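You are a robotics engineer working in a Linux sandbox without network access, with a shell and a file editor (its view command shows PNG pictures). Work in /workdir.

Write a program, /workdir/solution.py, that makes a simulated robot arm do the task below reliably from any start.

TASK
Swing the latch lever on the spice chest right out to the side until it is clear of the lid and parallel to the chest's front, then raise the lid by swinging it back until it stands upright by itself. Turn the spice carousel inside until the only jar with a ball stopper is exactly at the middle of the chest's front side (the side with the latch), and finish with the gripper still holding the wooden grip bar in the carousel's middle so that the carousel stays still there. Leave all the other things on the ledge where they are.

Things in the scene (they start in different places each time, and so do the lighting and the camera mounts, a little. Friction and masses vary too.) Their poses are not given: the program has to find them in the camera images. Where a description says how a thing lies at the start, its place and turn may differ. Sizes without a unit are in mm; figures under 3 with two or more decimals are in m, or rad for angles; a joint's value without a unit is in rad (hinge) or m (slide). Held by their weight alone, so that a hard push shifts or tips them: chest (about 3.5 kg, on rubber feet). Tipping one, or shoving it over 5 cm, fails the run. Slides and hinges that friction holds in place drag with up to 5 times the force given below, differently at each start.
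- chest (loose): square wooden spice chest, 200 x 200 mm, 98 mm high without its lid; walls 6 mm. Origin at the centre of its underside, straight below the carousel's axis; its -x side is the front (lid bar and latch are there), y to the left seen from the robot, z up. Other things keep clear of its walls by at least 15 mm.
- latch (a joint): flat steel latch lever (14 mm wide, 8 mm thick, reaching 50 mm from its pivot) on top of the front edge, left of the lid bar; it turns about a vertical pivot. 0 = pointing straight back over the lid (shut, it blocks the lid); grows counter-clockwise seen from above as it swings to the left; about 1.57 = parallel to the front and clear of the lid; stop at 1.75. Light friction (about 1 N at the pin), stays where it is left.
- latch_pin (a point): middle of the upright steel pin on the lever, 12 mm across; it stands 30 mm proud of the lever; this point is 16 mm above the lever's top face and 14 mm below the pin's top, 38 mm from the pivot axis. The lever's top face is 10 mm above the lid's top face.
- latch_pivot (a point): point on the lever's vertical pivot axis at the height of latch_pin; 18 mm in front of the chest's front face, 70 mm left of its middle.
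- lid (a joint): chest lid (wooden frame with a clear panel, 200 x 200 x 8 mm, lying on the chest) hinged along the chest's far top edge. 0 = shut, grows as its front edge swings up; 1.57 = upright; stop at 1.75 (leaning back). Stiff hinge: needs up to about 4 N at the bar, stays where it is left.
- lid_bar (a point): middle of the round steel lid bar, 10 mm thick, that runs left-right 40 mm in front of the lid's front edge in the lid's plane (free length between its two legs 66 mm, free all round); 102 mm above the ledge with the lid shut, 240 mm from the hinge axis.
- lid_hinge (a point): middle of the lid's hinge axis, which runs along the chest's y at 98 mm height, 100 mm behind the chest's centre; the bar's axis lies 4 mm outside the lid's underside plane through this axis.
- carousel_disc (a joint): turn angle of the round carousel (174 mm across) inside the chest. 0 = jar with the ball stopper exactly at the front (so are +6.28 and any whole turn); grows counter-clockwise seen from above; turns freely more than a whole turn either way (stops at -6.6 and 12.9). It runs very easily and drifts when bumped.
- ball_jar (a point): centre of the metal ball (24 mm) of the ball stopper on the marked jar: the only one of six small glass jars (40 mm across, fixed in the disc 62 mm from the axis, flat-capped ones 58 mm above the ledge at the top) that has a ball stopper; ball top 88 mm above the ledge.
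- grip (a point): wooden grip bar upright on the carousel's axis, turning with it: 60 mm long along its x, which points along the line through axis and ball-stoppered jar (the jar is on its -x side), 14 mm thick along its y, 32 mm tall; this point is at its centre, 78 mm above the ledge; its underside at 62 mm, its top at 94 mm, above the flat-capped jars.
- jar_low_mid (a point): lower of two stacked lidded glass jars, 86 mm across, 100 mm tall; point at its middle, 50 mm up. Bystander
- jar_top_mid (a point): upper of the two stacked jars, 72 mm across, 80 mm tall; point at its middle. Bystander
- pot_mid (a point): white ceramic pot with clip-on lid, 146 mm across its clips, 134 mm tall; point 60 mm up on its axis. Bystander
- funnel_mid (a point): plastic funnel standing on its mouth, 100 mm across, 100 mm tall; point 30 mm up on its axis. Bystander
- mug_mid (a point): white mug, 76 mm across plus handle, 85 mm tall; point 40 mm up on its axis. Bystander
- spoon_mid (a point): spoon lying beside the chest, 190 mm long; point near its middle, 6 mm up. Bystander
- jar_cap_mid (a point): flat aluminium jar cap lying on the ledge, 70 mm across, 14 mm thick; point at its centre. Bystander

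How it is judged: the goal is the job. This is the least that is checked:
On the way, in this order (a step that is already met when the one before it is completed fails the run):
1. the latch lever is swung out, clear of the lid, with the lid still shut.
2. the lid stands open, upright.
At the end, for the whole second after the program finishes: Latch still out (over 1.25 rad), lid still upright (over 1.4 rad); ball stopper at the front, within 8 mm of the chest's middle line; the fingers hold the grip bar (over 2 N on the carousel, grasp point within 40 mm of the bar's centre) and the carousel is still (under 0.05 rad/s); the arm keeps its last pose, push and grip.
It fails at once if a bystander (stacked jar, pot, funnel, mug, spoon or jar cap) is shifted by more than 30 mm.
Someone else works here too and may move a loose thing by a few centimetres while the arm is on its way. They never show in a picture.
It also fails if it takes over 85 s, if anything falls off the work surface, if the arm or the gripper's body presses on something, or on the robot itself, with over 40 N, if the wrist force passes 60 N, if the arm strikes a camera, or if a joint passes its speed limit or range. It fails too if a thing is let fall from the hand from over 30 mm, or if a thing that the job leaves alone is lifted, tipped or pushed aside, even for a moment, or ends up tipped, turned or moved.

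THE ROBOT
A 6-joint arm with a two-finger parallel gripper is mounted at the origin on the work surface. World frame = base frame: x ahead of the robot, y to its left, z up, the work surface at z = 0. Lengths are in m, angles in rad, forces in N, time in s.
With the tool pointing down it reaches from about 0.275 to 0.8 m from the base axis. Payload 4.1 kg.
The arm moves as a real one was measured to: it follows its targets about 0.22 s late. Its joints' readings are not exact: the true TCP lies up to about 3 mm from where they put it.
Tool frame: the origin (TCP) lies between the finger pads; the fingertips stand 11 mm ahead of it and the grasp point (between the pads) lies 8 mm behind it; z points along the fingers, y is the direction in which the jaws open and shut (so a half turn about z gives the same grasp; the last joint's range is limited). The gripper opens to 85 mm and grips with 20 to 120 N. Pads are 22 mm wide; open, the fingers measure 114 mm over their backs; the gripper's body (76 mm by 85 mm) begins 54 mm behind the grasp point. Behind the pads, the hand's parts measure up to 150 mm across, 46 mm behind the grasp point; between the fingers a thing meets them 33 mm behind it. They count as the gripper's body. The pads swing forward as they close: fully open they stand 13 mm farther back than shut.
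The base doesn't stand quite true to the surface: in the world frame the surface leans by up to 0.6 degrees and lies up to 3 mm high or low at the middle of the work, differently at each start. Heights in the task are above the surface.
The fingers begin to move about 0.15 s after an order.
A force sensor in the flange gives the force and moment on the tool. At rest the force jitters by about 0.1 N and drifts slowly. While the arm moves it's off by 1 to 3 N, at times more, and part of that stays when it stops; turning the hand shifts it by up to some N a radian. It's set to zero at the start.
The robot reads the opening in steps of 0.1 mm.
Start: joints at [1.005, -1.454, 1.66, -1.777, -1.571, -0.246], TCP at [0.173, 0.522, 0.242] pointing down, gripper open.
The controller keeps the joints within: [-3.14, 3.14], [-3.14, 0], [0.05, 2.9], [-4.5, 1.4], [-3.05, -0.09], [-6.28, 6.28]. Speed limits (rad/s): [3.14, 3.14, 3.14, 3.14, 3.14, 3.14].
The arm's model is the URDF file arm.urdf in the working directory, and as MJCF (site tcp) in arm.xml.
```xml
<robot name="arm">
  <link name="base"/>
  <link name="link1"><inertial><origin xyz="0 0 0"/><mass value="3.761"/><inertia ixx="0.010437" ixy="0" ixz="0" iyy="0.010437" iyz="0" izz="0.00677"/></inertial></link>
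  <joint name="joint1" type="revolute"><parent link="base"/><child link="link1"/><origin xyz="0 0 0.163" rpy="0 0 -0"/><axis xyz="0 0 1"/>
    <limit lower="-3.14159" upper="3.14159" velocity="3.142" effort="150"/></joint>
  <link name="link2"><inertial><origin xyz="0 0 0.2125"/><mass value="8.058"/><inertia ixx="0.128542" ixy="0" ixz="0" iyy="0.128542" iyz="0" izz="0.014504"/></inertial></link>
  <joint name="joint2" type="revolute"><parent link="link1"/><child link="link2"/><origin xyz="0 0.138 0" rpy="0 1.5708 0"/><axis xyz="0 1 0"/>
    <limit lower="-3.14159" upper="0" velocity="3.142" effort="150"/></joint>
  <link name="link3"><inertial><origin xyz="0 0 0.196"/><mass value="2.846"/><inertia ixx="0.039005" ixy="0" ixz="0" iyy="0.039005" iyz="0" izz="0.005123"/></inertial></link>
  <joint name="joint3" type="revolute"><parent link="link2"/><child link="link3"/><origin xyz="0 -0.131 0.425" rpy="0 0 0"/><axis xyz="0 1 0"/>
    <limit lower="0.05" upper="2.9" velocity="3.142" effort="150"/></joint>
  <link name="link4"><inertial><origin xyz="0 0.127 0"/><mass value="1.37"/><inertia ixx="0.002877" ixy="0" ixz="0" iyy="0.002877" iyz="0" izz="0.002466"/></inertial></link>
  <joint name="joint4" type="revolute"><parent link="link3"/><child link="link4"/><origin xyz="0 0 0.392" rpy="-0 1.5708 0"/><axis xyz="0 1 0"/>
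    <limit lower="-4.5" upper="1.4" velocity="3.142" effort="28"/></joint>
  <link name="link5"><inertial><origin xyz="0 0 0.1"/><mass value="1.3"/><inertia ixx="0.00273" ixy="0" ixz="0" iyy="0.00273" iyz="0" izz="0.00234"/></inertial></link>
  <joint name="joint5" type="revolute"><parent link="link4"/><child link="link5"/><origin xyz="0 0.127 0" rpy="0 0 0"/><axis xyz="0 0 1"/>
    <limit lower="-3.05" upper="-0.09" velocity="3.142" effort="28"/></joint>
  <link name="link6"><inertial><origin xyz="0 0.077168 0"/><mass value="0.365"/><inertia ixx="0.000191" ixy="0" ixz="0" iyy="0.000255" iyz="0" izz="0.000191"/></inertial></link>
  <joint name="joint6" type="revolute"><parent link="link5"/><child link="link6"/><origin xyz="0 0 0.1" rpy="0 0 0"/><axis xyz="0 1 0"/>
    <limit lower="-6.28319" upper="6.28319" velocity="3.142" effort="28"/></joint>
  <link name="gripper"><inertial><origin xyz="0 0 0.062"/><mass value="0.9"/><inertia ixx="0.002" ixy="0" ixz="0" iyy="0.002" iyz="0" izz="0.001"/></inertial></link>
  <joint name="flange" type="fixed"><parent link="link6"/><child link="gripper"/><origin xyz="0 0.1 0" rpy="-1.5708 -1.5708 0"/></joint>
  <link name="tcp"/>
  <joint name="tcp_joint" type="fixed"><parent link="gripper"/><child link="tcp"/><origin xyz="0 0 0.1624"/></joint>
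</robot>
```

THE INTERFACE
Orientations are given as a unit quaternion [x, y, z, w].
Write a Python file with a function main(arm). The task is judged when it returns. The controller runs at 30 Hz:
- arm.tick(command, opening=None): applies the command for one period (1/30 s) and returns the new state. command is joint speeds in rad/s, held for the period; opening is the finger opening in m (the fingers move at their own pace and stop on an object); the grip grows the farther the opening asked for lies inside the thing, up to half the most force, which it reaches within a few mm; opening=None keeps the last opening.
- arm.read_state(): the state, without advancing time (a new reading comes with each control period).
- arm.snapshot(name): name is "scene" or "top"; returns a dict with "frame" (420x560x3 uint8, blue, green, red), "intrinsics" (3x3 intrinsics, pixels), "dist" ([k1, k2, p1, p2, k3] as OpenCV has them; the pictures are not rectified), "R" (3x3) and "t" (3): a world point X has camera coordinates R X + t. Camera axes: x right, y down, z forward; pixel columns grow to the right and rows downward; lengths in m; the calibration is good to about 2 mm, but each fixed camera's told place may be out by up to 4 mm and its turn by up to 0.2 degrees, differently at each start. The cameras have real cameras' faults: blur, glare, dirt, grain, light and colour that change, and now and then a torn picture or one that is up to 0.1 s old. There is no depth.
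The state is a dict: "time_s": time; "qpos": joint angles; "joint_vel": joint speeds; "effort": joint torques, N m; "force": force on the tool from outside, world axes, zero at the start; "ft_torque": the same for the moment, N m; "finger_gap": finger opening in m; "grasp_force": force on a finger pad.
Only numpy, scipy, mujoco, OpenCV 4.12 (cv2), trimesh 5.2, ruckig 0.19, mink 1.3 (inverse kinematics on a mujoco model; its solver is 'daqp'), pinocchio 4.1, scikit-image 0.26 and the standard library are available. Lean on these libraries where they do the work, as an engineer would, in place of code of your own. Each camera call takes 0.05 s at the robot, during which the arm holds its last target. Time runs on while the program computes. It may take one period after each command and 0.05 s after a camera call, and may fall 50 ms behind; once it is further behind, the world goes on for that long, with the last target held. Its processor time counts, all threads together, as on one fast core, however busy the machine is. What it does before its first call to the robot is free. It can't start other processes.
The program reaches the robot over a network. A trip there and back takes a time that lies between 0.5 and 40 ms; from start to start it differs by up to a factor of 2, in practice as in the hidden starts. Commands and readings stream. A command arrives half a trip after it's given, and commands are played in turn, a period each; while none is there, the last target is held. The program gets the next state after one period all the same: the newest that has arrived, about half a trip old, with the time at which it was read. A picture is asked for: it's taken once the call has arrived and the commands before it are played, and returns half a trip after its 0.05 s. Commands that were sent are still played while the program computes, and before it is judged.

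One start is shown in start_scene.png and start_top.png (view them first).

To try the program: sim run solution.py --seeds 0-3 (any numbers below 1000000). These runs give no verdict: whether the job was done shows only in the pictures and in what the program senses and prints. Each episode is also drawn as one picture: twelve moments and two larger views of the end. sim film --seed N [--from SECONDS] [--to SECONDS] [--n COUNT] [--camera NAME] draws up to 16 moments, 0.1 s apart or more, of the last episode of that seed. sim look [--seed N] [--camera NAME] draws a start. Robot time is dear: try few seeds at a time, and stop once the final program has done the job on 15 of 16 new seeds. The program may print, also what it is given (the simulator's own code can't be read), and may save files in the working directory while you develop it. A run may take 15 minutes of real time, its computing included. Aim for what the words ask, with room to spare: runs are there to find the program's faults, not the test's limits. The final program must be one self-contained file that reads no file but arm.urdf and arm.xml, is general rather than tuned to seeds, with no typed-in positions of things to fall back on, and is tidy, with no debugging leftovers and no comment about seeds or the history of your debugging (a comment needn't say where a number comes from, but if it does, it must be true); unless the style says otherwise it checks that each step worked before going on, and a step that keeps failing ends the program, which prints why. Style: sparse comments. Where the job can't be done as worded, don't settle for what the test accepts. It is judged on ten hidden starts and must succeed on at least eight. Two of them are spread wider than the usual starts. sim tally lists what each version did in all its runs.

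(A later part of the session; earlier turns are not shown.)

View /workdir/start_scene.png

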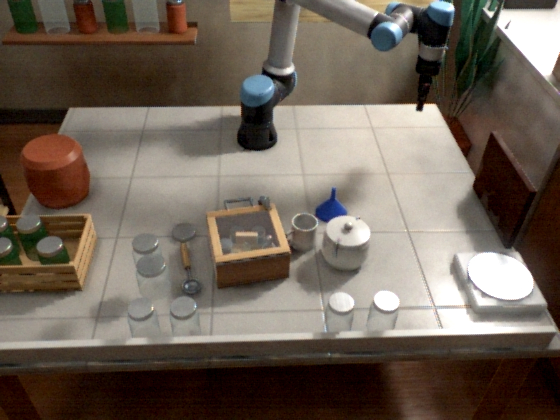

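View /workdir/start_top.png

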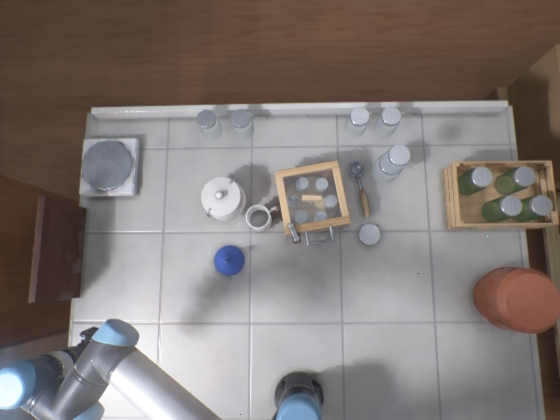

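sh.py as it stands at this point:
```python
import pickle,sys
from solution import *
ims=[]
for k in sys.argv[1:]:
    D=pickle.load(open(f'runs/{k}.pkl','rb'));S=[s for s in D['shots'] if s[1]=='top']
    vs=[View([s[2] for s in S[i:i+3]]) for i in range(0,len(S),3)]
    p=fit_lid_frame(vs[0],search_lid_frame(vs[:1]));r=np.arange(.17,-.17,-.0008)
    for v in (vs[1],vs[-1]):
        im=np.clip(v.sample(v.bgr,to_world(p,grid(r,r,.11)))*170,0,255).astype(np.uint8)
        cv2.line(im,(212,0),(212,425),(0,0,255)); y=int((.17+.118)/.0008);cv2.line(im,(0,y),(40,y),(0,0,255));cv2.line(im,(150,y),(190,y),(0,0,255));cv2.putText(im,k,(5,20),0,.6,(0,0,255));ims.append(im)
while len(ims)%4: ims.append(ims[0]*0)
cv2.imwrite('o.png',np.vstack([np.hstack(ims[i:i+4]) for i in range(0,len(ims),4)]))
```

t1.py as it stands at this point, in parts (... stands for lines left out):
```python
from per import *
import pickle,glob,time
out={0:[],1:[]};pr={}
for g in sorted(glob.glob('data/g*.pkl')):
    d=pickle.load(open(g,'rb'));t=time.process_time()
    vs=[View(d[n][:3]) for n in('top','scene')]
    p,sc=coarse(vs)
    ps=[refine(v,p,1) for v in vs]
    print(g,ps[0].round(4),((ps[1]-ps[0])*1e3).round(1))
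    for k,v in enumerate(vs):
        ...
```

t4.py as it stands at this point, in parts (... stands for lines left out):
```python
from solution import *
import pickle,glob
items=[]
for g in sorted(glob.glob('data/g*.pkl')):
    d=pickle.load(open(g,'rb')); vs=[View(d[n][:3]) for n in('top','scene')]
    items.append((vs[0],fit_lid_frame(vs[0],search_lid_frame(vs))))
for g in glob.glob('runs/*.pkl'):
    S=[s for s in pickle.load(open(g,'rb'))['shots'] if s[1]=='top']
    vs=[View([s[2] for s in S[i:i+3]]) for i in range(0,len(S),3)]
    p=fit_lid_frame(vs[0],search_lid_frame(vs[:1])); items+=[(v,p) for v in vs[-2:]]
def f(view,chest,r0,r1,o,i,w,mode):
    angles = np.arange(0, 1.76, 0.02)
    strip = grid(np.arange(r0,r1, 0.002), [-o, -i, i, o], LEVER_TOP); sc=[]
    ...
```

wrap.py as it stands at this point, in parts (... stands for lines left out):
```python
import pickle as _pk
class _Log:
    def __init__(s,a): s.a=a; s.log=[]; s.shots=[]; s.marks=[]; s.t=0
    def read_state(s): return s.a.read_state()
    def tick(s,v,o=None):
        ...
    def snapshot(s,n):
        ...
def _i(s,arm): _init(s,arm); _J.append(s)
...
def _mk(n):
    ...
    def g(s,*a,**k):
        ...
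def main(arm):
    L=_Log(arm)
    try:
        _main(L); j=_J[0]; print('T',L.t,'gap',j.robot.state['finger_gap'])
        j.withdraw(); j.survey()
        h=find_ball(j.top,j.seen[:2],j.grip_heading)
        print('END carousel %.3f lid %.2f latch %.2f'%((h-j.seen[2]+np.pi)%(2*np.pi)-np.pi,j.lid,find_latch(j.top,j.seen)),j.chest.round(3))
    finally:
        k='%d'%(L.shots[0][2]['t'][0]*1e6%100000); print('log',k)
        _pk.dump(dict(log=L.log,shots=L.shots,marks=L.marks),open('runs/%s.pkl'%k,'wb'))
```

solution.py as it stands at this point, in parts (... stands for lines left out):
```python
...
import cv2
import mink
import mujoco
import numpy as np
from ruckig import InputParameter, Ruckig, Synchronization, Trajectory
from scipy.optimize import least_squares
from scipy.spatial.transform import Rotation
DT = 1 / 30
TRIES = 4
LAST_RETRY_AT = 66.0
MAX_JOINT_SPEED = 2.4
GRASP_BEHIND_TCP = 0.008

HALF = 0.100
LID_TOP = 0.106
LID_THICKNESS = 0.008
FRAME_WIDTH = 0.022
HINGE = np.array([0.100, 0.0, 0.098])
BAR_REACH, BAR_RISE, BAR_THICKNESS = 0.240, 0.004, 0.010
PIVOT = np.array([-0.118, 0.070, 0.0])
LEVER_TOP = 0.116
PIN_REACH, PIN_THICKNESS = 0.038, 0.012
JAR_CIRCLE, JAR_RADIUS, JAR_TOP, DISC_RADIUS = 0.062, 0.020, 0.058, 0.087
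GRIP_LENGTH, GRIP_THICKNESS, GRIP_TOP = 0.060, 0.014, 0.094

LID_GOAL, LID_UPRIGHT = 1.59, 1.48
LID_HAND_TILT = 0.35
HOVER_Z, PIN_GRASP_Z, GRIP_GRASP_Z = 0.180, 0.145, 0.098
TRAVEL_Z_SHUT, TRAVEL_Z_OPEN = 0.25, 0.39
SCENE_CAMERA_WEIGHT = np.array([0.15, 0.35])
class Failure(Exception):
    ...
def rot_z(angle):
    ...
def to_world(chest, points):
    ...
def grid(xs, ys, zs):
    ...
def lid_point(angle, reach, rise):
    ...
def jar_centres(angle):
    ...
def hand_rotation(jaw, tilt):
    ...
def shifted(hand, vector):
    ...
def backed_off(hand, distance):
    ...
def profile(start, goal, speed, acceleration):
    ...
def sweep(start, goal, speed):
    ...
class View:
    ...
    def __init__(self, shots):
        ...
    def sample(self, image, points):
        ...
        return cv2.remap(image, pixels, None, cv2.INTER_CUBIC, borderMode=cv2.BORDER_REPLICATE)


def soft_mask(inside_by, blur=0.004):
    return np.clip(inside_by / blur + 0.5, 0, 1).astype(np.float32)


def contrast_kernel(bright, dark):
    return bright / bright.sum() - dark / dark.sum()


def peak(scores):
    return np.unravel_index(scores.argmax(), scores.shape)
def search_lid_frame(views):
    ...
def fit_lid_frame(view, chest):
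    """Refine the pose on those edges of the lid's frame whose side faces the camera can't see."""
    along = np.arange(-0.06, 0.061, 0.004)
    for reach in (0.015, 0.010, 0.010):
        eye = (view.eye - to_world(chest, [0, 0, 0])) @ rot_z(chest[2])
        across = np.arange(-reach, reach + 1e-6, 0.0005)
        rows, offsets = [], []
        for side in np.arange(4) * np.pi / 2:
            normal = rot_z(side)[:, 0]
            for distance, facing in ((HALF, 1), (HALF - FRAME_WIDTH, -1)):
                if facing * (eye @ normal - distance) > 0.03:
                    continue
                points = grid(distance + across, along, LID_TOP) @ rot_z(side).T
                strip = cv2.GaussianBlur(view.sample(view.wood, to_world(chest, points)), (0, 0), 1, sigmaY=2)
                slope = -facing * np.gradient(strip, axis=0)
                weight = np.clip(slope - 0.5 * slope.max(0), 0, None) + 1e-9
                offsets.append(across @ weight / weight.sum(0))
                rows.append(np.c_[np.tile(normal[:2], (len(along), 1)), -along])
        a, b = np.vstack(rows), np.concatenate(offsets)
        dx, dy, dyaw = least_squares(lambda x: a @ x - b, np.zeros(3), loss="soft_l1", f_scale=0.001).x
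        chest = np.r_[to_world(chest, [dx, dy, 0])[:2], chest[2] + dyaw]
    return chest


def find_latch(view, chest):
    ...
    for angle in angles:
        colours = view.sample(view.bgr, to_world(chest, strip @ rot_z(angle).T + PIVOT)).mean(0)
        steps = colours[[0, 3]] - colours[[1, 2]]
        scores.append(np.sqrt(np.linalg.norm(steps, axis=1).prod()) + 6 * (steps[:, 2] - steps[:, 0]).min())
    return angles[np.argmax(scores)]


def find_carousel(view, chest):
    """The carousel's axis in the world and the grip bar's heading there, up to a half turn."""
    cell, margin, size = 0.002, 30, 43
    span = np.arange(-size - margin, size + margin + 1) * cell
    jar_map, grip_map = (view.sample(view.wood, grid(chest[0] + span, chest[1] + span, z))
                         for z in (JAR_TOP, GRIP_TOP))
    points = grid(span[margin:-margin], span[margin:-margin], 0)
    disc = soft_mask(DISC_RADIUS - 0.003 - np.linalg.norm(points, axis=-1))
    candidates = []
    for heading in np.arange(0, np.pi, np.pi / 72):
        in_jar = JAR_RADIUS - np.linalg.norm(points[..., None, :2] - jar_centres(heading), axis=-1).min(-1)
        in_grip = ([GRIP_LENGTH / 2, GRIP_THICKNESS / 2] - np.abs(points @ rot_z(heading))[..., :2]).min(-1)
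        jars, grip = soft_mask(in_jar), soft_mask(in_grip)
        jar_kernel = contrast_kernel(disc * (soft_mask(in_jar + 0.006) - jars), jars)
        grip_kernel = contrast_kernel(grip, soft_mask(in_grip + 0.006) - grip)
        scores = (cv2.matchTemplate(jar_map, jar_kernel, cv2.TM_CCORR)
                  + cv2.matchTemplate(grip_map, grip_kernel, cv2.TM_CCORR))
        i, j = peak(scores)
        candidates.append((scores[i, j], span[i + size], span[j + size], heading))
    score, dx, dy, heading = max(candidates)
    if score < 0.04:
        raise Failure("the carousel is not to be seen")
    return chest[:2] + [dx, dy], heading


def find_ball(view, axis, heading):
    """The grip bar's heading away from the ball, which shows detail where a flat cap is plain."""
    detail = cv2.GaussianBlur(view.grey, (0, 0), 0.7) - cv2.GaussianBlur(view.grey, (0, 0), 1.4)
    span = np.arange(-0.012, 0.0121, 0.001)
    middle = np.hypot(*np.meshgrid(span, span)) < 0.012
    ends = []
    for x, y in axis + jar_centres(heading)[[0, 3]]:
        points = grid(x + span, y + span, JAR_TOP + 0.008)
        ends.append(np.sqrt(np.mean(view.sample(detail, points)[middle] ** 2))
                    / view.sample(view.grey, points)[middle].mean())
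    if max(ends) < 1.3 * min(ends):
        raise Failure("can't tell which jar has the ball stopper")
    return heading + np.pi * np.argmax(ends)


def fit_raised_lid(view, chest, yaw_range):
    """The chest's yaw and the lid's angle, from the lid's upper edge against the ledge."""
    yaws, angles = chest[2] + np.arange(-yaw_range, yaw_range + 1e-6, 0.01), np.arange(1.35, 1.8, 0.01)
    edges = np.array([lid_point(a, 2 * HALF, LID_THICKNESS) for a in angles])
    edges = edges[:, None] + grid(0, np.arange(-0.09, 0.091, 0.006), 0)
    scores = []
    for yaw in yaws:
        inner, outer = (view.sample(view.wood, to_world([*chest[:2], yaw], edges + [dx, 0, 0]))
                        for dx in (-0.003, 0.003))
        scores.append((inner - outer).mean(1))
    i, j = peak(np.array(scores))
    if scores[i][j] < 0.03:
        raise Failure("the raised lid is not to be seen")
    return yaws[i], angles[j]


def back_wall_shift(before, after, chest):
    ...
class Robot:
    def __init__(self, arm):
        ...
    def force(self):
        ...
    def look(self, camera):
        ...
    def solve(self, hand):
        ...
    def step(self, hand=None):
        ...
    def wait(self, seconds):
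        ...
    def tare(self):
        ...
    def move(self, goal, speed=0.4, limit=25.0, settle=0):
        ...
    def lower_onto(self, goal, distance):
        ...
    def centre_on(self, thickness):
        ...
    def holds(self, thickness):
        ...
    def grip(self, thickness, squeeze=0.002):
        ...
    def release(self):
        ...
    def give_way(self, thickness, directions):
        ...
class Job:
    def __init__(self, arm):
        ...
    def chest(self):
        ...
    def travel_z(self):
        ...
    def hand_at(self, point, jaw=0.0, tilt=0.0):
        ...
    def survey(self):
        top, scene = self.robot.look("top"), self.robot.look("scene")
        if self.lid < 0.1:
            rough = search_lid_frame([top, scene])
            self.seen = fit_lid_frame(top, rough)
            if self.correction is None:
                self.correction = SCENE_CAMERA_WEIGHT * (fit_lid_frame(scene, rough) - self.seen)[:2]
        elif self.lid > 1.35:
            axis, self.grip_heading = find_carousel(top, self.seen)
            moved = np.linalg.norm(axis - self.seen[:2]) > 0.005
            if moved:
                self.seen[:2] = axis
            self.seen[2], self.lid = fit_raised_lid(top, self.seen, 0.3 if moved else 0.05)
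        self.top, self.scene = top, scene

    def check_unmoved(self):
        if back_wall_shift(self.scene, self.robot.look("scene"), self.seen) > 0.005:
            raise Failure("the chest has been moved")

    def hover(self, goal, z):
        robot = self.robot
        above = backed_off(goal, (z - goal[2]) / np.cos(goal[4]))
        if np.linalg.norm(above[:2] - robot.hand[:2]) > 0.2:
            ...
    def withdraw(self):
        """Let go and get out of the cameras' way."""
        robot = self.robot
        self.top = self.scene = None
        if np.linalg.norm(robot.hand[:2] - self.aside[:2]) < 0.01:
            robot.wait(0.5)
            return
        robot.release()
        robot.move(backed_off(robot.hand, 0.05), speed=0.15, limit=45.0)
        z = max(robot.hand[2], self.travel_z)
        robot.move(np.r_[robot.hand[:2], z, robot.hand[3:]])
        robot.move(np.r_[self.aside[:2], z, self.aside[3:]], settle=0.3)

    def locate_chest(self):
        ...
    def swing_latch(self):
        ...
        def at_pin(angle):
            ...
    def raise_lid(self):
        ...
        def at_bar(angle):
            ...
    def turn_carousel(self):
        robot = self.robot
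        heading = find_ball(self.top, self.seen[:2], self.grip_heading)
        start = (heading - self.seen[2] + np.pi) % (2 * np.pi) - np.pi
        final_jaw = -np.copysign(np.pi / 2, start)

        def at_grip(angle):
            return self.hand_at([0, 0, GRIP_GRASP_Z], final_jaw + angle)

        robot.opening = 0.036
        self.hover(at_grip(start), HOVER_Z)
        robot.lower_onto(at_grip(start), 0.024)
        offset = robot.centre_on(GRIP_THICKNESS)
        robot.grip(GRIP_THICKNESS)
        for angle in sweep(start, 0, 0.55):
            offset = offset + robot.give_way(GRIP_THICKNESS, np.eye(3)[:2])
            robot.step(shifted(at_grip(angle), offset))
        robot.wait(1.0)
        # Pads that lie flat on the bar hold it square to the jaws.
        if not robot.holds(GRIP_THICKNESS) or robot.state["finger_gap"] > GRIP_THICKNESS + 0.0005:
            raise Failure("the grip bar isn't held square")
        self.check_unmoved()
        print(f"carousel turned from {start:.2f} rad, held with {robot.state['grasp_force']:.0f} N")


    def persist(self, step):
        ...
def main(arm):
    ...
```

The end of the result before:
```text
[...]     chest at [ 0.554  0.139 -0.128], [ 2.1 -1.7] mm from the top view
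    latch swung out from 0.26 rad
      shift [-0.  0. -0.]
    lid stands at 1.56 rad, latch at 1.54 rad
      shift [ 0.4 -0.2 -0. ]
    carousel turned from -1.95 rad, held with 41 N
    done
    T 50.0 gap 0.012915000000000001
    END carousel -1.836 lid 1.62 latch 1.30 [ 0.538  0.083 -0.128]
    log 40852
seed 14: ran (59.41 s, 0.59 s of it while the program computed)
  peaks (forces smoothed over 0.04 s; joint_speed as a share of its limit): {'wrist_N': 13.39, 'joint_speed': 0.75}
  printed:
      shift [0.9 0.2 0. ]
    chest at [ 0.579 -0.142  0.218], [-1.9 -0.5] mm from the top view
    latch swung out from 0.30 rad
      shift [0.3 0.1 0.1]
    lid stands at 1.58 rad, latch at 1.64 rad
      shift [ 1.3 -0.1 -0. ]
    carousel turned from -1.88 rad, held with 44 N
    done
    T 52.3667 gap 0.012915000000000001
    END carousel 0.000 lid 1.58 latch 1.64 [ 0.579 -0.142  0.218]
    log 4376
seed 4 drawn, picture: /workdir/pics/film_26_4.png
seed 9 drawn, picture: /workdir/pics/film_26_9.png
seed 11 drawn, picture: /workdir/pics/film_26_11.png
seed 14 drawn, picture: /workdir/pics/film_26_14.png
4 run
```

```bash
cd /workdir; python3 sh.py 26656 35565 40852 4376
cat > t5.py <<'E'
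from solution import *
import pickle
S=[s for s in pickle.load(open('runs/40852.pkl','rb'))['shots'] if s[1]=='top']
vs=[View([s[2] for s in S[i:i+3]]) for i in range(0,len(S),3)]
p=fit_lid_frame(vs[0],search_lid_frame(vs[:1]));r=np.arange(.17,-.17,-.0008)
a=[np.clip(v.sample(v.wood,to_world(p,grid(r,r,.06)))*600+80,0,255).astype(np.uint8) for v in vs]
b=[v.sample(s[2]['frame'],to_world(p,grid(r,r,.06))) for v,s in zip(vs,S[::3])]
cv2.imwrite('o2.png',np.vstack([np.hstack(b),cv2.cvtColor(np.hstack(a),8)]))
E
python3 t5.py
```

View /workdir/o.png

View /workdir/o2.png

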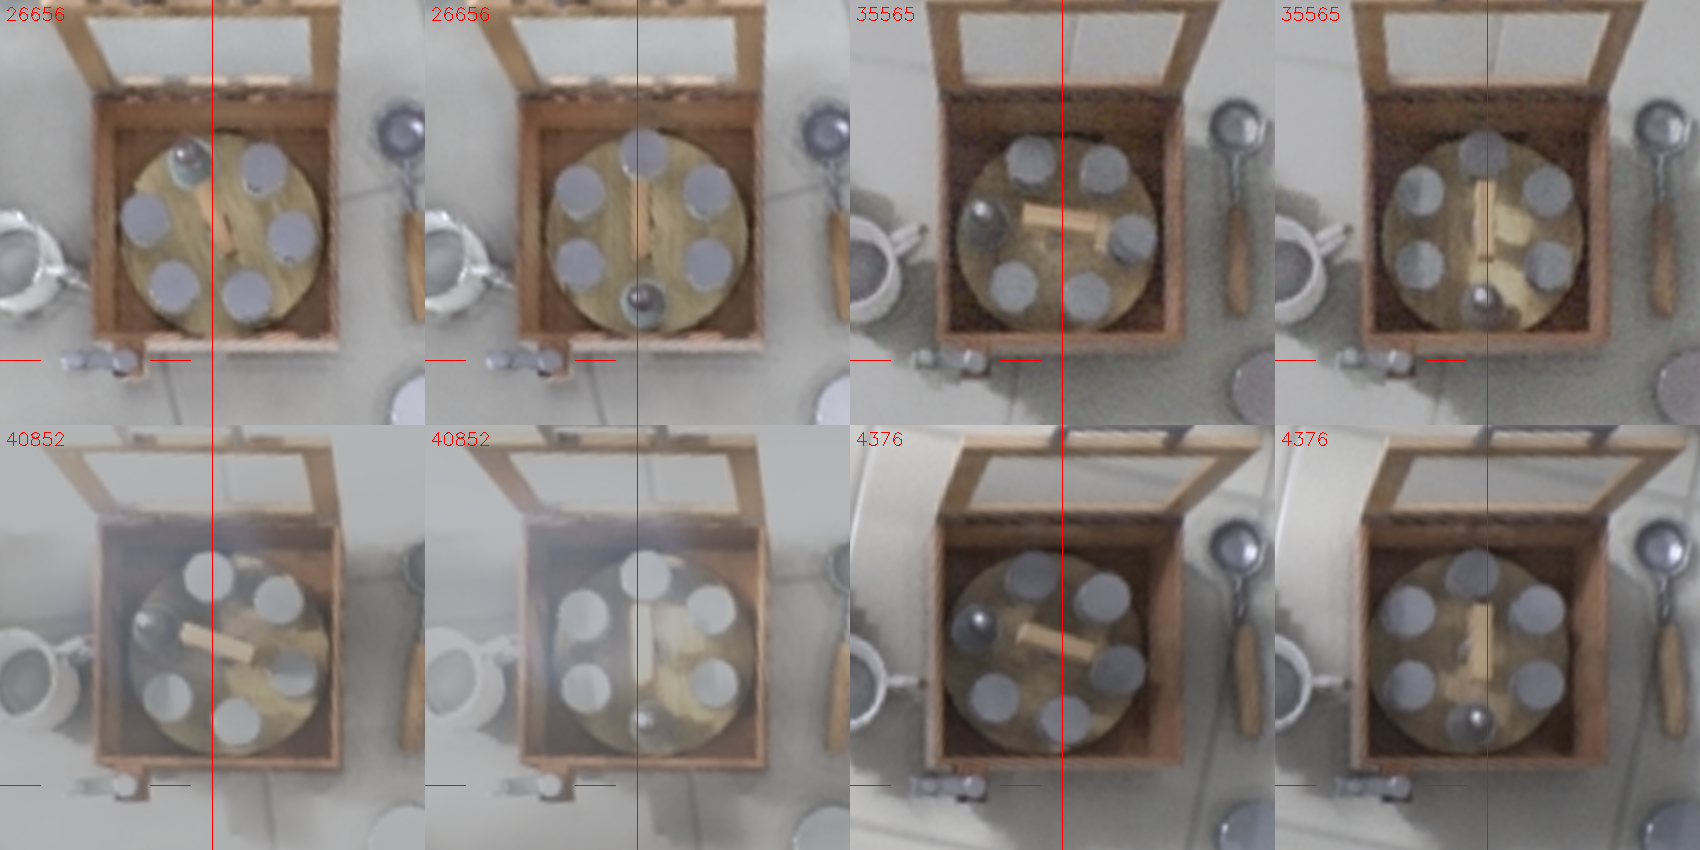

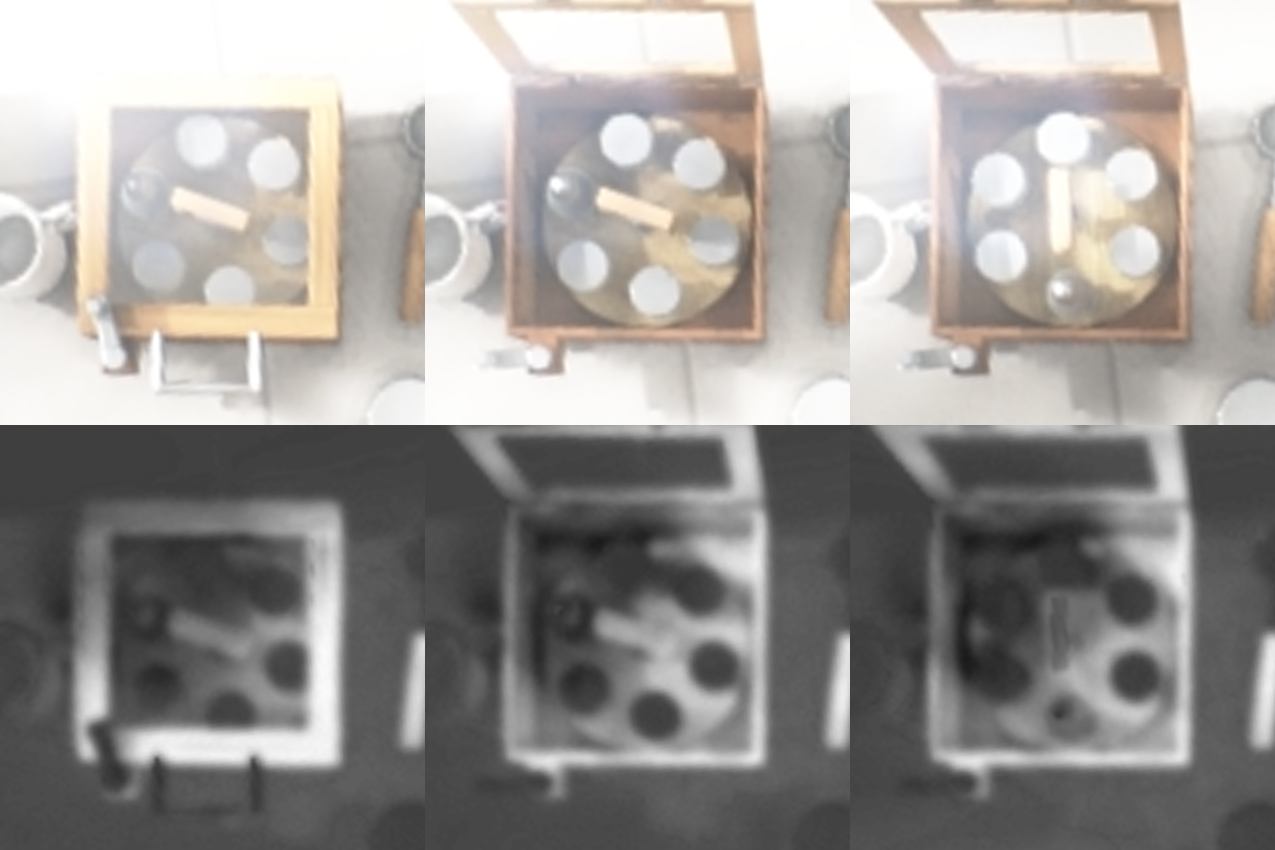

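```bash
cd /workdir; python3 - <<'E'
s=open('solution.py').read()
a=s.index("def find_carousel"); b=s.index("def fit_raised_lid")
s=s[:a]+'''def find_carousel(view, chest, reach):
    """The carousel's axis in the world and the grip bar's heading there, up to a half turn."""
    cell, size = 0.002, 43
    margin = round(reach / cell)
    span = np.arange(-size - margin, size + margin + 1) * cell
    jar_map, grip_map = (
        edge_field(view.sample(cv2.merge([view.grey, 2 * view.wood]), grid(chest[0] + span, chest[1] + span, z)))
        for z in (JAR_TOP, GRIP_TOP))
    points = grid(span[margin:-margin], span[margin:-margin], 0)
    candidates = []
    for heading in np.arange(0, np.pi, np.pi / 72):
        in_jar = JAR_RADIUS - np.linalg.norm(points[..., None, :2] - jar_centres(heading), axis=-1).min(-1)
        in_grip = ([GRIP_LENGTH / 2, GRIP_THICKNESS / 2] - np.abs(points @ rot_z(heading))[..., :2]).min(-1)
        scores = 0.7 * outline_match(jar_map, in_jar) + 0.3 * outline_match(grip_map, in_grip)
        i, j = peak(scores)
        candidates.append((scores[i, j], span[i + size], span[j + size], heading))
    score, dx, dy, heading = max(candidates)
    if score < 0.15:
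        raise Failure("the carousel is not to be seen")
    return chest[:2] + [dx, dy], heading


'''+s[s.index("def find_ball"):]
a=s.index("def contrast_kernel"); b=s.index("def peak")
s=s[:a]+'''def squared_gradient(image):
    """Gradients as complex numbers, squared so that light-to-dark and dark-to-light agree."""
    rows, columns = np.gradient(np.atleast_3d(image), axis=(0, 1))
    return ((rows + 1j * columns) ** 2).sum(2)


def as_channels(field):
    return np.dstack([field.real, field.imag]).astype(np.float32)


def edge_field(image):
    field = squared_gradient(image)
    return as_channels(field / (abs(field) + 2 * np.median(abs(field)) + 1e-9))


def outline_match(field, inside_by):
    outline = squared_gradient(soft_mask(inside_by))
    return cv2.matchTemplate(field, as_channels(outline / abs(outline).sum()), cv2.TM_CCORR)


'''+s[b:]
def R(a,b):
    global s
    assert s.count(a)==1,a
    s=s.replace(a,b)
R("JAR_TOP, DISC_RADIUS = 0.062, 0.020, 0.058, 0.087","JAR_TOP = 0.062, 0.020, 0.058")
R("""            axis, self.grip_heading = find_carousel(top, self.seen)
            moved = np.linalg.norm(axis - self.seen[:2]) > 0.005
            if moved:
""","""            moved = self.has_moved(scene)
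            axis, self.grip_heading = find_carousel(top, self.seen, 0.06 if moved else 0.008)
            if np.linalg.norm(axis - self.seen[:2]) > 0.004:
""")
R("""    def check_unmoved(self):
        if back_wall_shift(self.scene, self.robot.look("scene"), self.seen) > 0.005:
""","""    def has_moved(self, scene):
        return back_wall_shift(self.scene, scene, self.seen) > 0.005

    def check_unmoved(self):
        if self.has_moved(self.robot.look("scene")):
""")
R("""        self.top = self.scene = None
        if np""","""        self.top = None
        if np""")
open('solution.py','w').write(s)
E
cat > t6.py <<'E'
import pickle,glob,time,re
src=open('solution.py').read().replace("return chest[:2] + [dx, dy], heading","global SC; SC=(score,max(c[0] for c in candidates if abs((c[3]-heading+np.pi/2)%np.pi-np.pi/2)>.5)); return chest[:2] + [dx, dy], heading").replace("    if max(ends) <","    global RT; RT=max(ends)/min(ends)\n    if max(ends) <")
exec(src)
items=[]
for g in sorted(glob.glob('data/g*.pkl')):
    d=pickle.load(open(g,'rb')); vs=[View(d[n][:3]) for n in('top','scene')]
    items.append((g,d['top'][:3],fit_lid_frame(vs[0],search_lid_frame(vs))))
for g in glob.glob('runs/*.pkl'):
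    S=[s[2] for s in pickle.load(open(g,'rb'))['shots'] if s[1]=='top']
    v=View(S[:3]);p=fit_lid_frame(v,search_lid_frame([v])); items+=[(g,S[-6:-3],p),(g,S[-3:],p)]
rng=np.random.default_rng(0)
for g,S,p in items:
    o=g
    for gain,add,noise in((1,0,0),(1.25,20,0),(.5,0,7)):
        v=View([dict(s,frame=np.clip(s['frame']*gain+add+rng.normal(0,noise,s['frame'].shape),0,255).astype(np.uint8)) for s in S])
        try:
            ax,h=find_carousel(v,p+[.02,-.02,0],.06); b=find_ball(v,ax,h)
            o+=' | %3.0f %3.0f %5.2f sc %.2f %.2f r %.1f'%(*((ax-p[:2])*1e3),(b-p[2]+np.pi)%(2*np.pi)-np.pi,*SC,RT)
        except Failure as f: o+=' | '+str(f)
    print(o)
E
python3 t6.py
```

```text
data/g0.pkl |   0   0 -1.05 sc 0.59 0.33 r 4.1 |   0   0 -1.05 sc 0.58 0.34 r 3.5 | the carousel is not to be seen
data/g1.pkl |  -2   0 -1.79 sc 0.62 0.34 r 7.0 |  -2   0 -1.79 sc 0.67 0.38 r 5.7 |  -2  -2 -1.79 sc 0.16 0.09 r 7.1
data/g12339.pkl |  -2   0  1.68 sc 0.63 0.37 r 17.0 |   0   0  1.68 sc 0.61 0.37 r 7.4 | the carousel is not to be seen
data/g2.pkl |   0  -0 -1.46 sc 0.49 0.29 r 5.0 |   0  -0 -1.46 sc 0.48 0.29 r 5.1 | the carousel is not to be seen
data/g23515.pkl |  -2   0  2.37 sc 0.65 0.38 r 11.9 |  -2   0  2.37 sc 0.63 0.39 r 7.0 | the carousel is not to be seen
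data/g24520.pkl |  -2   2 -1.06 sc 0.63 0.34 r 4.5 |  -2   2 -1.06 sc 0.67 0.39 r 3.8 | the carousel is not to be seen
data/g26656.pkl |  -2   0 -2.75 sc 0.57 0.41 r 5.5 |  -2   0 -2.75 sc 0.57 0.41 r 4.6 | the carousel is not to be seen
data/g3.pkl |  -2   0  1.22 sc 0.53 0.39 r 10.0 |  -2   0  1.22 sc 0.51 0.38 r 6.2 | the carousel is not to be seen
data/g30982.pkl |   0   0  1.89 sc 0.73 0.49 r 9.0 |   0   0  1.89 sc 0.73 0.48 r 7.0 | the carousel is not to be seen
data/g31766.pkl |  -2   0 -2.86 sc 0.67 0.40 r 10.2 |  -2   0 -2.86 sc 0.67 0.40 r 8.2 | the carousel is not to be seen
data/g35565.pkl |  -2   0 -1.69 sc 0.53 0.30 r 2.0 |  -2   0 -1.73 sc 0.54 0.30 r 3.2 | the carousel is not to be seen
data/g40852.pkl |  -2  -2 -1.92 sc 0.72 0.43 r 1.7 |  -2  -2 -1.88 sc 0.44 0.34 r 1.6 | the carousel is not to be seen
data/g4376.pkl |  -2   2 -1.88 sc 0.59 0.33 r 4.4 |  -2   2 -1.88 sc 0.57 0.32 r 4.4 | the carousel is not to be seen
data/g5791.pkl |  -2   0  1.81 sc 0.55 0.30 r 7.6 |  -2   0  1.81 sc 0.54 0.30 r 6.1 | the carousel is not to be seen
data/g92697.pkl |  -2   0 -1.21 sc 0.63 0.40 r 3.2 |  -2   0 -1.21 sc 0.62 0.40 r 3.2 | the carousel is not to be seen
data/g95860.pkl |  -2   0 -2.66 sc 0.63 0.39 r 9.4 |  -2   2 -2.66 sc 0.58 0.38 r 5.9 | the carousel is not to be seen
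runs/17325.pkl |  -2   0  1.22 sc 0.54 0.39 r 9.7 |  -2   0  1.22 sc 0.52 0.38 r 5.9 | the carousel is not to be seen
runs/17325.pkl |  -2   0  1.22 sc 0.63 0.46 r 7.1 |  -2   0  1.22 sc 0.62 0.46 r 5.3 | the carousel is not to be seen
runs/40852.pkl |  -2  -2 -1.92 sc 0.76 0.51 r 3.2 |  -2  -2 -1.88 sc 0.58 0.39 r 2.6 |  -2  -2 -1.92 sc 0.20 0.15 r 3.0
runs/40852.pkl |  -2  -2  0.04 sc 0.72 0.51 r 6.5 |  -2  -2  0.04 sc 0.32 0.31 r 11.6 |  -2  -2  0.04 sc 0.16 0.12 r 5.7
runs/38192.pkl |  -2   0 -1.79 sc 0.62 0.35 r 7.3 |   0   0 -1.79 sc 0.66 0.37 r 3.8 | the carousel is not to be seen
runs/38192.pkl |  -2   0 -1.79 sc 0.77 0.48 r 7.3 |  -2   0 -1.79 sc 0.80 0.50 r 5.7 |   0   0 -1.79 sc 0.28 0.16 r 4.6
runs/24520.pkl |  -2   2 -1.06 sc 0.73 0.47 r 9.2 |  -2   2 -1.06 sc 0.75 0.49 r 6.4 |  -2   2 -1.10 sc 0.20 0.10 r 8.2
runs/24520.pkl |  -2   2 -0.01 sc 0.72 0.48 r 14.0 |  -2   2 -0.01 sc 0.72 0.48 r 10.3 |  -2   2 -0.01 sc 0.17 0.10 r 8.7
runs/26656.pkl |  -2   0 -2.75 sc 0.68 0.52 r 10.1 |  -2   0 -2.75 sc 0.68 0.52 r 9.7 | the carousel is not to be seen
runs/26656.pkl |  -2   0 -0.01 sc 0.70 0.52 r 6.9 |  -2   0 -0.01 sc 0.69 0.52 r 6.7 | the carousel is not to be seen
runs/29594.pkl |  -2   0 -1.05 sc 0.76 0.51 r 6.0 |  -2   0 -1.05 sc 0.76 0.51 r 5.9 |  -2   0 -1.05 sc 0.16 0.09 r 3.2
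runs/29594.pkl |  -2   0 -0.01 sc 0.74 0.49 r 6.5 |  -2   0 -0.01 sc 0.74 0.50 r 5.9 |   0   0 -0.01 sc 0.15 0.08 r 4.1
runs/35565.pkl |  -2   0 -1.69 sc 0.66 0.44 r 4.8 |  -2   0 -1.69 sc 0.69 0.44 r 3.0 |  -2   0 -1.69 sc 0.24 0.15 r 4.5
runs/35565.pkl |  -2   2 -0.03 sc 0.60 0.45 r 7.6 |  -2   2 -0.03 sc 0.61 0.45 r 4.7 |  -2   2 -0.03 sc 0.21 0.15 r 5.4
runs/4376.pkl |  -2   2 -1.88 sc 0.68 0.43 r 11.1 |  -2   2 -1.88 sc 0.68 0.43 r 10.2 | the carousel is not to be seen
runs/4376.pkl |  -2   2  0.00 sc 0.65 0.44 r 10.7 |  -2   2  0.00 sc 0.65 0.44 r 9.5 | the carousel is not to be seen
runs/4712.pkl |  -2   2 -1.45 sc 0.60 0.42 r 8.0 |  -2   2 -1.45 sc 0.59 0.42 r 7.6 |  -2   0 -1.45 sc 0.15 0.12 r 4.2
runs/4712.pkl |  -2   0 -0.01 sc 0.60 0.45 r 7.4 |  -2   0 -0.01 sc 0.60 0.44 r 6.3 | the carousel is not to be seen
```

```bash
cd /workdir; sed -i 's/    field = squared_gradient(image)/    field = squared_gradient(cv2.GaussianBlur(image, (0, 0), 1.2))/; s/if score < 0.15:/if score < 0.1:/' solution.py; python3 t6.py
```

```text
data/g0.pkl |   0   0 -1.05 sc 0.56 0.31 r 4.1 |   0   0 -1.05 sc 0.54 0.31 r 3.5 |  -2   0 -1.05 sc 0.25 0.17 r 3.5
data/g1.pkl |  -2   0 -1.79 sc 0.59 0.32 r 7.0 |   0   0 -1.79 sc 0.66 0.37 r 3.8 |  -2   0 -1.79 sc 0.38 0.20 r 6.6
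data/g12339.pkl |  -2   0  1.68 sc 0.59 0.35 r 17.0 |   0   0  1.68 sc 0.58 0.36 r 7.4 |   0   0  1.68 sc 0.36 0.20 r 8.1
data/g2.pkl |   0  -0 -1.46 sc 0.53 0.32 r 5.0 |   0  -0 -1.46 sc 0.53 0.32 r 5.1 |   0   2 -1.46 sc 0.19 0.13 r 2.9
data/g23515.pkl |  -2   0  2.37 sc 0.61 0.35 r 11.9 |  -2   0  2.37 sc 0.59 0.37 r 7.0 |   0   0  2.41 sc 0.30 0.18 r 5.6
data/g24520.pkl |  -2   2 -1.06 sc 0.59 0.30 r 4.5 |  -2   2 -1.06 sc 0.65 0.37 r 3.8 |   0   0 -1.10 sc 0.36 0.17 r 3.6
data/g26656.pkl |  -2   0 -2.75 sc 0.54 0.41 r 5.5 |  -2   0 -2.75 sc 0.53 0.41 r 4.6 |  -2   0 -2.75 sc 0.21 0.19 r 3.5
data/g3.pkl |  -2   0  1.22 sc 0.50 0.37 r 10.0 |  -2   0  1.22 sc 0.49 0.37 r 6.2 |  -2  -2  1.18 sc 0.14 0.13 r 3.3
data/g30982.pkl |   0   0  1.89 sc 0.69 0.46 r 9.0 |   0   0  1.89 sc 0.69 0.46 r 7.0 |   0   0  1.89 sc 0.39 0.28 r 7.6
data/g31766.pkl |  -2   0 -2.86 sc 0.66 0.40 r 10.2 |  -2   0 -2.86 sc 0.66 0.40 r 8.2 |  -2   0 -2.86 sc 0.37 0.22 r 6.8
data/g35565.pkl |  -2   0 -1.69 sc 0.56 0.32 r 2.0 |  -2   0 -1.73 sc 0.60 0.34 r 3.2 |  -2   0 -1.73 sc 0.33 0.19 r 2.2
data/g40852.pkl |  -2  -2 -1.92 sc 0.70 0.41 r 1.7 |  -2  -2 -1.88 sc 0.54 0.38 r 1.6 | can't tell which jar has the ball stopper
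data/g4376.pkl |  -2   2 -1.88 sc 0.59 0.32 r 4.4 |  -2   2 -1.88 sc 0.57 0.31 r 4.4 |  -2   2 -1.88 sc 0.29 0.14 r 4.0
data/g5791.pkl |  -2   0  1.81 sc 0.57 0.33 r 7.6 |  -2   0  1.81 sc 0.57 0.33 r 6.1 |  -2   0  1.81 sc 0.27 0.14 r 5.4
data/g92697.pkl |  -2   0 -1.21 sc 0.63 0.41 r 3.2 |  -2   0 -1.21 sc 0.62 0.41 r 3.2 |  -2   0 -1.26 sc 0.27 0.19 r 2.4
data/g95860.pkl |  -2   0 -2.66 sc 0.60 0.38 r 9.4 |  -2   2 -2.66 sc 0.58 0.40 r 5.9 |  -2   0 -2.66 sc 0.33 0.19 r 4.6
runs/17325.pkl |  -2   0  1.22 sc 0.50 0.37 r 9.7 |  -2   0  1.22 sc 0.50 0.37 r 5.9 | can't tell which jar has the ball stopper
runs/17325.pkl |  -4   0  1.22 sc 0.59 0.44 r 8.5 |  -4   0  1.22 sc 0.59 0.44 r 6.4 |  -2   0  1.22 sc 0.22 0.20 r 5.5
runs/40852.pkl |  -2  -2 -1.88 sc 0.72 0.49 r 3.6 |  -2  -2 -1.88 sc 0.63 0.42 r 2.6 |  -2  -2 -1.92 sc 0.48 0.32 r 3.0
runs/40852.pkl |  -2  -2  0.04 sc 0.67 0.49 r 6.5 |  -2  -2  0.04 sc 0.36 0.35 r 11.6 |  -2  -2  0.04 sc 0.42 0.32 r 5.7
runs/38192.pkl |  -2   0 -1.79 sc 0.59 0.32 r 7.3 |   0   0 -1.79 sc 0.65 0.37 r 3.8 |  -2   0 -1.79 sc 0.38 0.18 r 5.5
runs/38192.pkl |  -2   0 -1.79 sc 0.75 0.47 r 7.3 |  -2   0 -1.79 sc 0.78 0.49 r 5.7 |  -2   0 -1.79 sc 0.55 0.32 r 6.4
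runs/24520.pkl |  -2   2 -1.06 sc 0.70 0.45 r 9.2 |  -2   2 -1.06 sc 0.72 0.47 r 6.4 |  -2   2 -1.10 sc 0.49 0.30 r 8.2
runs/24520.pkl |  -2   2 -0.01 sc 0.69 0.46 r 14.0 |  -2   2 -0.01 sc 0.70 0.47 r 10.3 |  -2   2 -0.01 sc 0.46 0.29 r 8.7
runs/26656.pkl |  -4   0 -2.75 sc 0.66 0.53 r 7.8 |  -2   0 -2.75 sc 0.66 0.53 r 9.7 |  -2   0 -2.75 sc 0.38 0.33 r 4.7
runs/26656.pkl |  -2   0 -0.01 sc 0.67 0.52 r 6.9 |  -2   0 -0.01 sc 0.67 0.52 r 6.7 |  -2   0 -0.01 sc 0.35 0.32 r 5.6
runs/29594.pkl |  -2   0 -1.05 sc 0.74 0.50 r 6.0 |  -2   0 -1.05 sc 0.74 0.50 r 5.9 |  -2   0 -1.05 sc 0.51 0.31 r 3.2
runs/29594.pkl |  -2   0 -0.01 sc 0.72 0.49 r 6.5 |  -2   0 -0.01 sc 0.72 0.50 r 5.9 |  -2   0 -0.01 sc 0.44 0.28 r 5.2
runs/35565.pkl |  -2   0 -1.69 sc 0.69 0.46 r 4.8 |  -2   0 -1.69 sc 0.73 0.47 r 3.0 |  -2   0 -1.69 sc 0.54 0.36 r 4.5
runs/35565.pkl |  -2   2  0.01 sc 0.61 0.48 r 7.3 |  -2   2  0.01 sc 0.62 0.49 r 4.9 |  -2   2  0.01 sc 0.46 0.36 r 5.7
runs/4376.pkl |  -2   2 -1.88 sc 0.66 0.43 r 11.1 |  -2   2 -1.88 sc 0.67 0.43 r 10.2 |  -2   2 -1.88 sc 0.37 0.23 r 6.7
runs/4376.pkl |  -2   2  0.00 sc 0.64 0.43 r 10.7 |  -2   2  0.00 sc 0.64 0.43 r 9.5 |  -2   2  0.00 sc 0.41 0.27 r 5.4
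runs/4712.pkl |  -2   2 -1.45 sc 0.65 0.47 r 8.0 |  -2   2 -1.45 sc 0.65 0.47 r 7.6 |   0   0 -1.45 sc 0.41 0.30 r 3.8
runs/4712.pkl |  -4   2 -0.01 sc 0.66 0.49 r 11.7 |  -4   2 -0.01 sc 0.66 0.49 r 9.8 |  -2   0 -0.01 sc 0.39 0.31 r 6.9
```

```bash
cd /workdir; python3 - <<'E'
s=open('solution.py').read()
a=s.index("def find_carousel"); b=s.index("def fit_raised_lid")
s=s[:a]+'''def jar_detail(view, centres):
    """Fine detail on top of each jar: the ball shows much of it, a flat cap is plain."""
    detail = cv2.GaussianBlur(view.grey, (0, 0), 0.7) - cv2.GaussianBlur(view.grey, (0, 0), 1.4)
    span = np.arange(-0.012, 0.0121, 0.001)
    middle = np.hypot(*np.meshgrid(span, span)) < 0.012
    tops = [grid(x + span, y + span, JAR_TOP + 0.008) for x, y in centres]
    return np.array([np.sqrt(np.mean(view.sample(detail, top)[middle] ** 2))
                     / view.sample(view.grey, top)[middle].mean() for top in tops])


def find_carousel(view, chest, reach):
    """The carousel's axis and the grip bar's heading away from the ball, both in the world."""
    cell, size = 0.002, 43
    margin = round(reach / cell)
    span = np.arange(-size - margin, size + margin + 1) * cell
    image = cv2.merge([view.grey, 2 * view.wood])
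    jar_map, grip_map = (edge_field(view.sample(image, grid(chest[0] + span, chest[1] + span, z)))
                         for z in (JAR_TOP, GRIP_TOP))
    points = grid(span[margin:-margin], span[margin:-margin], 0)

    def jar_match(heading):
        distance = np.linalg.norm(points[..., None, :2] - jar_centres(heading), axis=-1).min(-1)
        return outline_match(jar_map, JAR_RADIUS - distance)

    def grip_match(heading):
        inside_by = [GRIP_LENGTH / 2, GRIP_THICKNESS / 2] - np.abs(points @ rot_z(heading))[..., :2]
        return outline_match(grip_map, inside_by.min(-1))

    turns = np.arange(24) * np.pi / 72
    scores = np.array([jar_match(turn) for turn in turns])
    k, i, j = peak(scores)
    if scores[k, i, j] < 0.1:
        raise Failure("the carousel is not to be seen")
    axis = chest[:2] + span[[i + size, j + size]]
    headings = turns[k] + np.arange(6) * np.pi / 3
    evidence = np.log(jar_detail(view, axis + jar_centres(turns[k])) + 1e-4)
    evidence += [2 * cv2.dilate(grip_match(heading), None)[i, j] for heading in headings]
    second, best = np.argsort(evidence)[-2:]
    if evidence[best] - evidence[second] < 0.2:
        raise Failure("can't tell which jar has the ball stopper")
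    return axis, headings[best]


'''+s[b:]
def R(a,b):
    global s
    assert s.count(a)==1,a
    s=s.replace(a,b)
R("""        heading = find_ball(self.top, self.seen[:2], self.grip_heading)
        start = (heading -""","""        start = (self.grip_heading -""")
R("FRAME_WIDTH = 0.022","FRAME_WIDTH, FRAME_WIDTH_FRONT = 0.022, 0.0245")
R("""            for distance, facing in ((HALF, 1), (HALF - FRAME_WIDTH, -1)):""","""            width = FRAME_WIDTH_FRONT if normal[0] < -0.5 else FRAME_WIDTH
            for distance, facing in ((HALF, 1), (HALF - width, -1)):""")
open('solution.py','w').write(s)
t=open('t6.py').read()
a=t.index("src=");b=t.index("exec(")
t=t[:a]+'''src=open('solution.py').read().replace("    return axis, headings[best]","    global SC; SC=(scores.max(),evidence[best]-evidence[second]); return axis,headings[best]")\n'''+t[b:]
t=t.replace("ax,h=find_carousel(v,p+[.02,-.02,0],.06); b=find_ball(v,ax,h)","ax,b=find_carousel(v,p+[.02,-.02,0],.06)").replace(" r %.1f","").replace(",RT","")
open('t6.py','w').write(t)
w=open('wrap.py').read().replace("h=find_ball(j.top,j.seen[:2],j.grip_heading)","h=j.grip_heading");open('wrap.py','w').write(w)
E
python3 t6.py
cat > inj.py <<'E'

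# fault injection: the chest "was" elsewhere in some surveys; one seed-dependent extra fault
_survey=Job.survey; _n=[0]
def _sv(s):
    _n[0]+=1
    if _n[0]==1:
        look=s.robot.look
        def lk(c):
            v=look(c); v.t=v.t+v.R@np.array([.02,-.025,0])
            sh=v.R@np.array([.02,-.025,0]); v.t=v.t-sh
            P=np.array([[[.58,0,.08]]]); g=np.dstack(np.meshgrid(np.arange(560.),np.arange(420.))).astype(np.float32)
            d=(v.sample(g,P+[.02,-.025,0])-v.sample(g,P)).ravel(); M=np.float32([[1,0,d[0]],[0,1,d[1]]])
            for a in('bgr','grey','wood'): setattr(v,a,cv2.warpAffine(getattr(v,a),M,(560,420)))
            return v
        s.robot.look=lk; _survey(s); del s.robot.look
    else: _survey(s)
Job.survey=_sv
_gw=Robot.give_way; _c=[0]
def _g(s,*a):
    _c[0]+=1
    if _c[0]==90: raise Failure('injected slip')
    return _gw(s,*a)
Robot.give_way=_g
E
cat > inj2.py <<'E'

_survey=Job.survey; _n=[0]
def _sv(s):
    _survey(s); _n[0]+=1
    if _n[0]==1: s.correction=s.correction+[.016,0]
Job.survey=_sv
_sw=sweep; _c=[0]
def sweep(*a):
    _c[0]+=1
    for i,x in enumerate(_sw(*a)):
        if _c[0]==1 and x>.9: raise Failure('injected latch stop')
        yield x
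E
cat solution.py wrap.py inj.py > dev.py; cat solution.py wrap.py inj2.py > dev2.py; sim run dev.py --seeds 6; sim run dev2.py --seeds 7
```

```text
data/g0.pkl |   0   0 -1.05 sc 0.48 1.55 |   0   0 -1.05 sc 0.48 1.41 |  -4   2 -1.01 sc 0.18 1.12
data/g1.pkl |   0   0 -1.79 sc 0.52 1.86 |   0   0 -1.79 sc 0.61 1.58 |   0   0 -1.79 sc 0.31 1.82
data/g12339.pkl |   0   0  1.68 sc 0.54 2.70 |   0   0  1.68 sc 0.55 2.20 |   0   0  1.68 sc 0.31 2.17
data/g2.pkl |   0   0 -1.46 sc 0.51 1.78 |   0   0 -1.46 sc 0.51 1.79 |   0   0 -1.41 sc 0.18 1.05
data/g23515.pkl |   0   0  2.37 sc 0.55 2.43 |   0   0  2.37 sc 0.56 1.90 |   0   0  2.41 sc 0.23 1.72
data/g24520.pkl |   0   0 -1.10 sc 0.50 1.51 |   0   0 -1.06 sc 0.58 1.06 |   2   0 -1.10 sc 0.26 1.19
data/g26656.pkl |   0   0 -2.75 sc 0.60 1.62 |   0   0 -2.75 sc 0.60 1.45 |  -2   0 -2.75 sc 0.24 1.22
data/g3.pkl |   0   0  1.22 sc 0.54 2.22 |   0   0  1.22 sc 0.53 1.74 |   0  -2  1.18 sc 0.16 1.19
data/g30982.pkl |   0   0  1.89 sc 0.70 2.38 |   0   0  1.89 sc 0.69 2.13 |   0   0  1.89 sc 0.41 1.98
data/g31766.pkl |   0   0 -2.86 sc 0.63 2.19 |   0   0 -2.86 sc 0.63 1.97 |   0   0 -2.86 sc 0.34 1.87
data/g35565.pkl |   0   0 -1.69 sc 0.50 0.60 |   0   2 -1.73 sc 0.53 1.19 |   0   2 -1.73 sc 0.27 0.78
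data/g40852.pkl |   0  -2 -1.92 sc 0.64 0.56 |  -2  -2 -1.88 sc 0.54 0.56 | can't tell which jar has the ball stopper
data/g4376.pkl |   0   2 -1.87 sc 0.51 1.43 |   0   0 -1.87 sc 0.50 1.26 |   0   2 -1.87 sc 0.20 1.38
data/g5791.pkl |  -2   0  1.81 sc 0.52 2.14 |  -2   0  1.81 sc 0.52 1.93 |   0   0  1.81 sc 0.21 1.64
data/g92697.pkl |   0   0 -1.21 sc 0.63 1.03 |  -2   0 -1.21 sc 0.62 1.28 |  -2   0 -1.26 sc 0.27 0.87
data/g95860.pkl |   0   0 -2.66 sc 0.58 2.25 |   0   0 -2.66 sc 0.60 1.80 |   0   0 -2.66 sc 0.29 1.55
runs/17325.pkl |   0   0  1.22 sc 0.54 2.20 |   0   0  1.22 sc 0.54 1.71 |   2   2  1.27 sc 0.15 1.22
runs/17325.pkl |  -2  -2  1.22 sc 0.67 2.51 |  -2  -2  1.22 sc 0.66 2.23 |  -2   0  1.22 sc 0.28 1.81
runs/40852.pkl |  -2  -2 -1.92 sc 0.72 1.06 |  -2  -2 -1.88 sc 0.61 0.95 |   0  -2 -1.92 sc 0.47 1.15
runs/40852.pkl |  -2  -2  0.04 sc 0.72 2.22 |   0  -2  0.04 sc 0.48 2.06 |   0  -2  0.04 sc 0.46 1.53
runs/38192.pkl |   0   0 -1.79 sc 0.52 1.90 |   0   0 -1.79 sc 0.59 1.56 |   0   0 -1.79 sc 0.30 1.68
runs/38192.pkl |  -2   0 -1.79 sc 0.73 2.10 |  -2   0 -1.79 sc 0.77 1.80 |   0   0 -1.79 sc 0.51 1.74
runs/24520.pkl |  -2   2 -1.10 sc 0.69 2.39 |  -2   2 -1.10 sc 0.72 2.06 |   0   0 -1.10 sc 0.45 1.84
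runs/24520.pkl |  -2   2 -0.01 sc 0.70 2.74 |  -2   2 -0.01 sc 0.72 2.42 |   0   0 -0.01 sc 0.44 2.13
runs/26656.pkl |  -2   0 -2.75 sc 0.78 2.17 |  -2   0 -2.75 sc 0.78 2.13 |  -2   0 -2.75 sc 0.47 1.51
runs/26656.pkl |  -2   0 -0.01 sc 0.77 2.14 |  -2   0 -0.01 sc 0.77 2.11 |   0   0 -0.01 sc 0.42 1.68
runs/29594.pkl |  -2   0 -1.05 sc 0.74 1.80 |  -2   0 -1.05 sc 0.74 1.78 |  -2   0 -1.05 sc 0.47 1.20
runs/29594.pkl |   0   0 -0.01 sc 0.74 1.74 |   0   0 -0.01 sc 0.74 1.65 |  -2   0 -0.01 sc 0.43 1.68
runs/35565.pkl |  -2   0 -1.69 sc 0.70 1.59 |  -2   0 -1.69 sc 0.73 1.12 |  -2   0 -1.69 sc 0.54 1.49
runs/35565.pkl |  -2   0  0.02 sc 0.67 2.42 |  -2   0  0.02 sc 0.68 2.05 |  -2   2  0.02 sc 0.49 1.81
runs/4376.pkl |   0   2 -1.87 sc 0.65 2.24 |   0   2 -1.87 sc 0.65 2.15 |   0   2 -1.87 sc 0.35 1.83
runs/4376.pkl |   0   2  0.00 sc 0.65 2.19 |   0   2  0.00 sc 0.65 2.07 |   0   0  0.00 sc 0.41 1.64
runs/4712.pkl |  -2   2 -1.41 sc 0.72 1.99 |  -2   2 -1.41 sc 0.71 1.94 |   0   0 -1.45 sc 0.45 1.46
runs/4712.pkl |  -2   2 -0.01 sc 0.74 2.31 |  -2   2 -0.01 sc 0.74 2.13 |  -2   0 -0.01 sc 0.45 2.13
seed 6: ran (79.26 s, 0.26 s of it while the program computed)
  peaks (forces smoothed over 0.04 s; joint_speed as a share of its limit): {'wrist_N': 12.97, 'joint_speed': 0.51}
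  printed:
    locate_chest: the chest has been moved
      shift [2.2 0.4 0. ]
    chest at [ 0.62  -0.024  0.159], [-0.5  0.2] mm from the top view
    latch swung out from 0.24 rad
      shift [1.  0.2 0.4]
    raise_lid: injected slip
      shift [-2.6 -0.4 -0.9]
    lid stands at 1.59 rad, latch at 1.50 rad
      shift [3.  1.2 0. ]
    carousel turned from 1.80 rad, held with 46 N
    done
    T 72.65 gap 0.012915000000000001
    END carousel 0.016 lid 1.59 latch 1.50 [ 0.616 -0.024  0.159]
    log 5791
seed 6 drawn, picture: /workdir/pics/film_27_6.png
1 run
seed 7: ran (78.03 s, 0.3 s of it while the program computed)
  peaks (forces smoothed over 0.04 s; joint_speed as a share of its limit): {'wrist_N': 55.72, 'joint_speed': 0.69}
  printed:
    locate_chest: the hand ran into something
      shift [-5.6 -1.2 -0. ]
    chest at [0.564 0.043 0.209], [ 0.9 -1.8] mm from the top view
    swing_latch: injected latch stop
    latch swung out from 0.72 rad
      shift [0. 0. 0.]
    lid stands at 1.58 rad, latch at 1.62 rad
      shift [0.6 1.  0. ]
    carousel turned from 2.37 rad, held with 45 N
    done
    T 71.5333 gap 0.012915000000000001
    END carousel 0.010 lid 1.58 latch 1.60 [0.564 0.043 0.208]
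    log 23515
seed 7 drawn, picture: /workdir/pics/film_28_7.png
1 run
```

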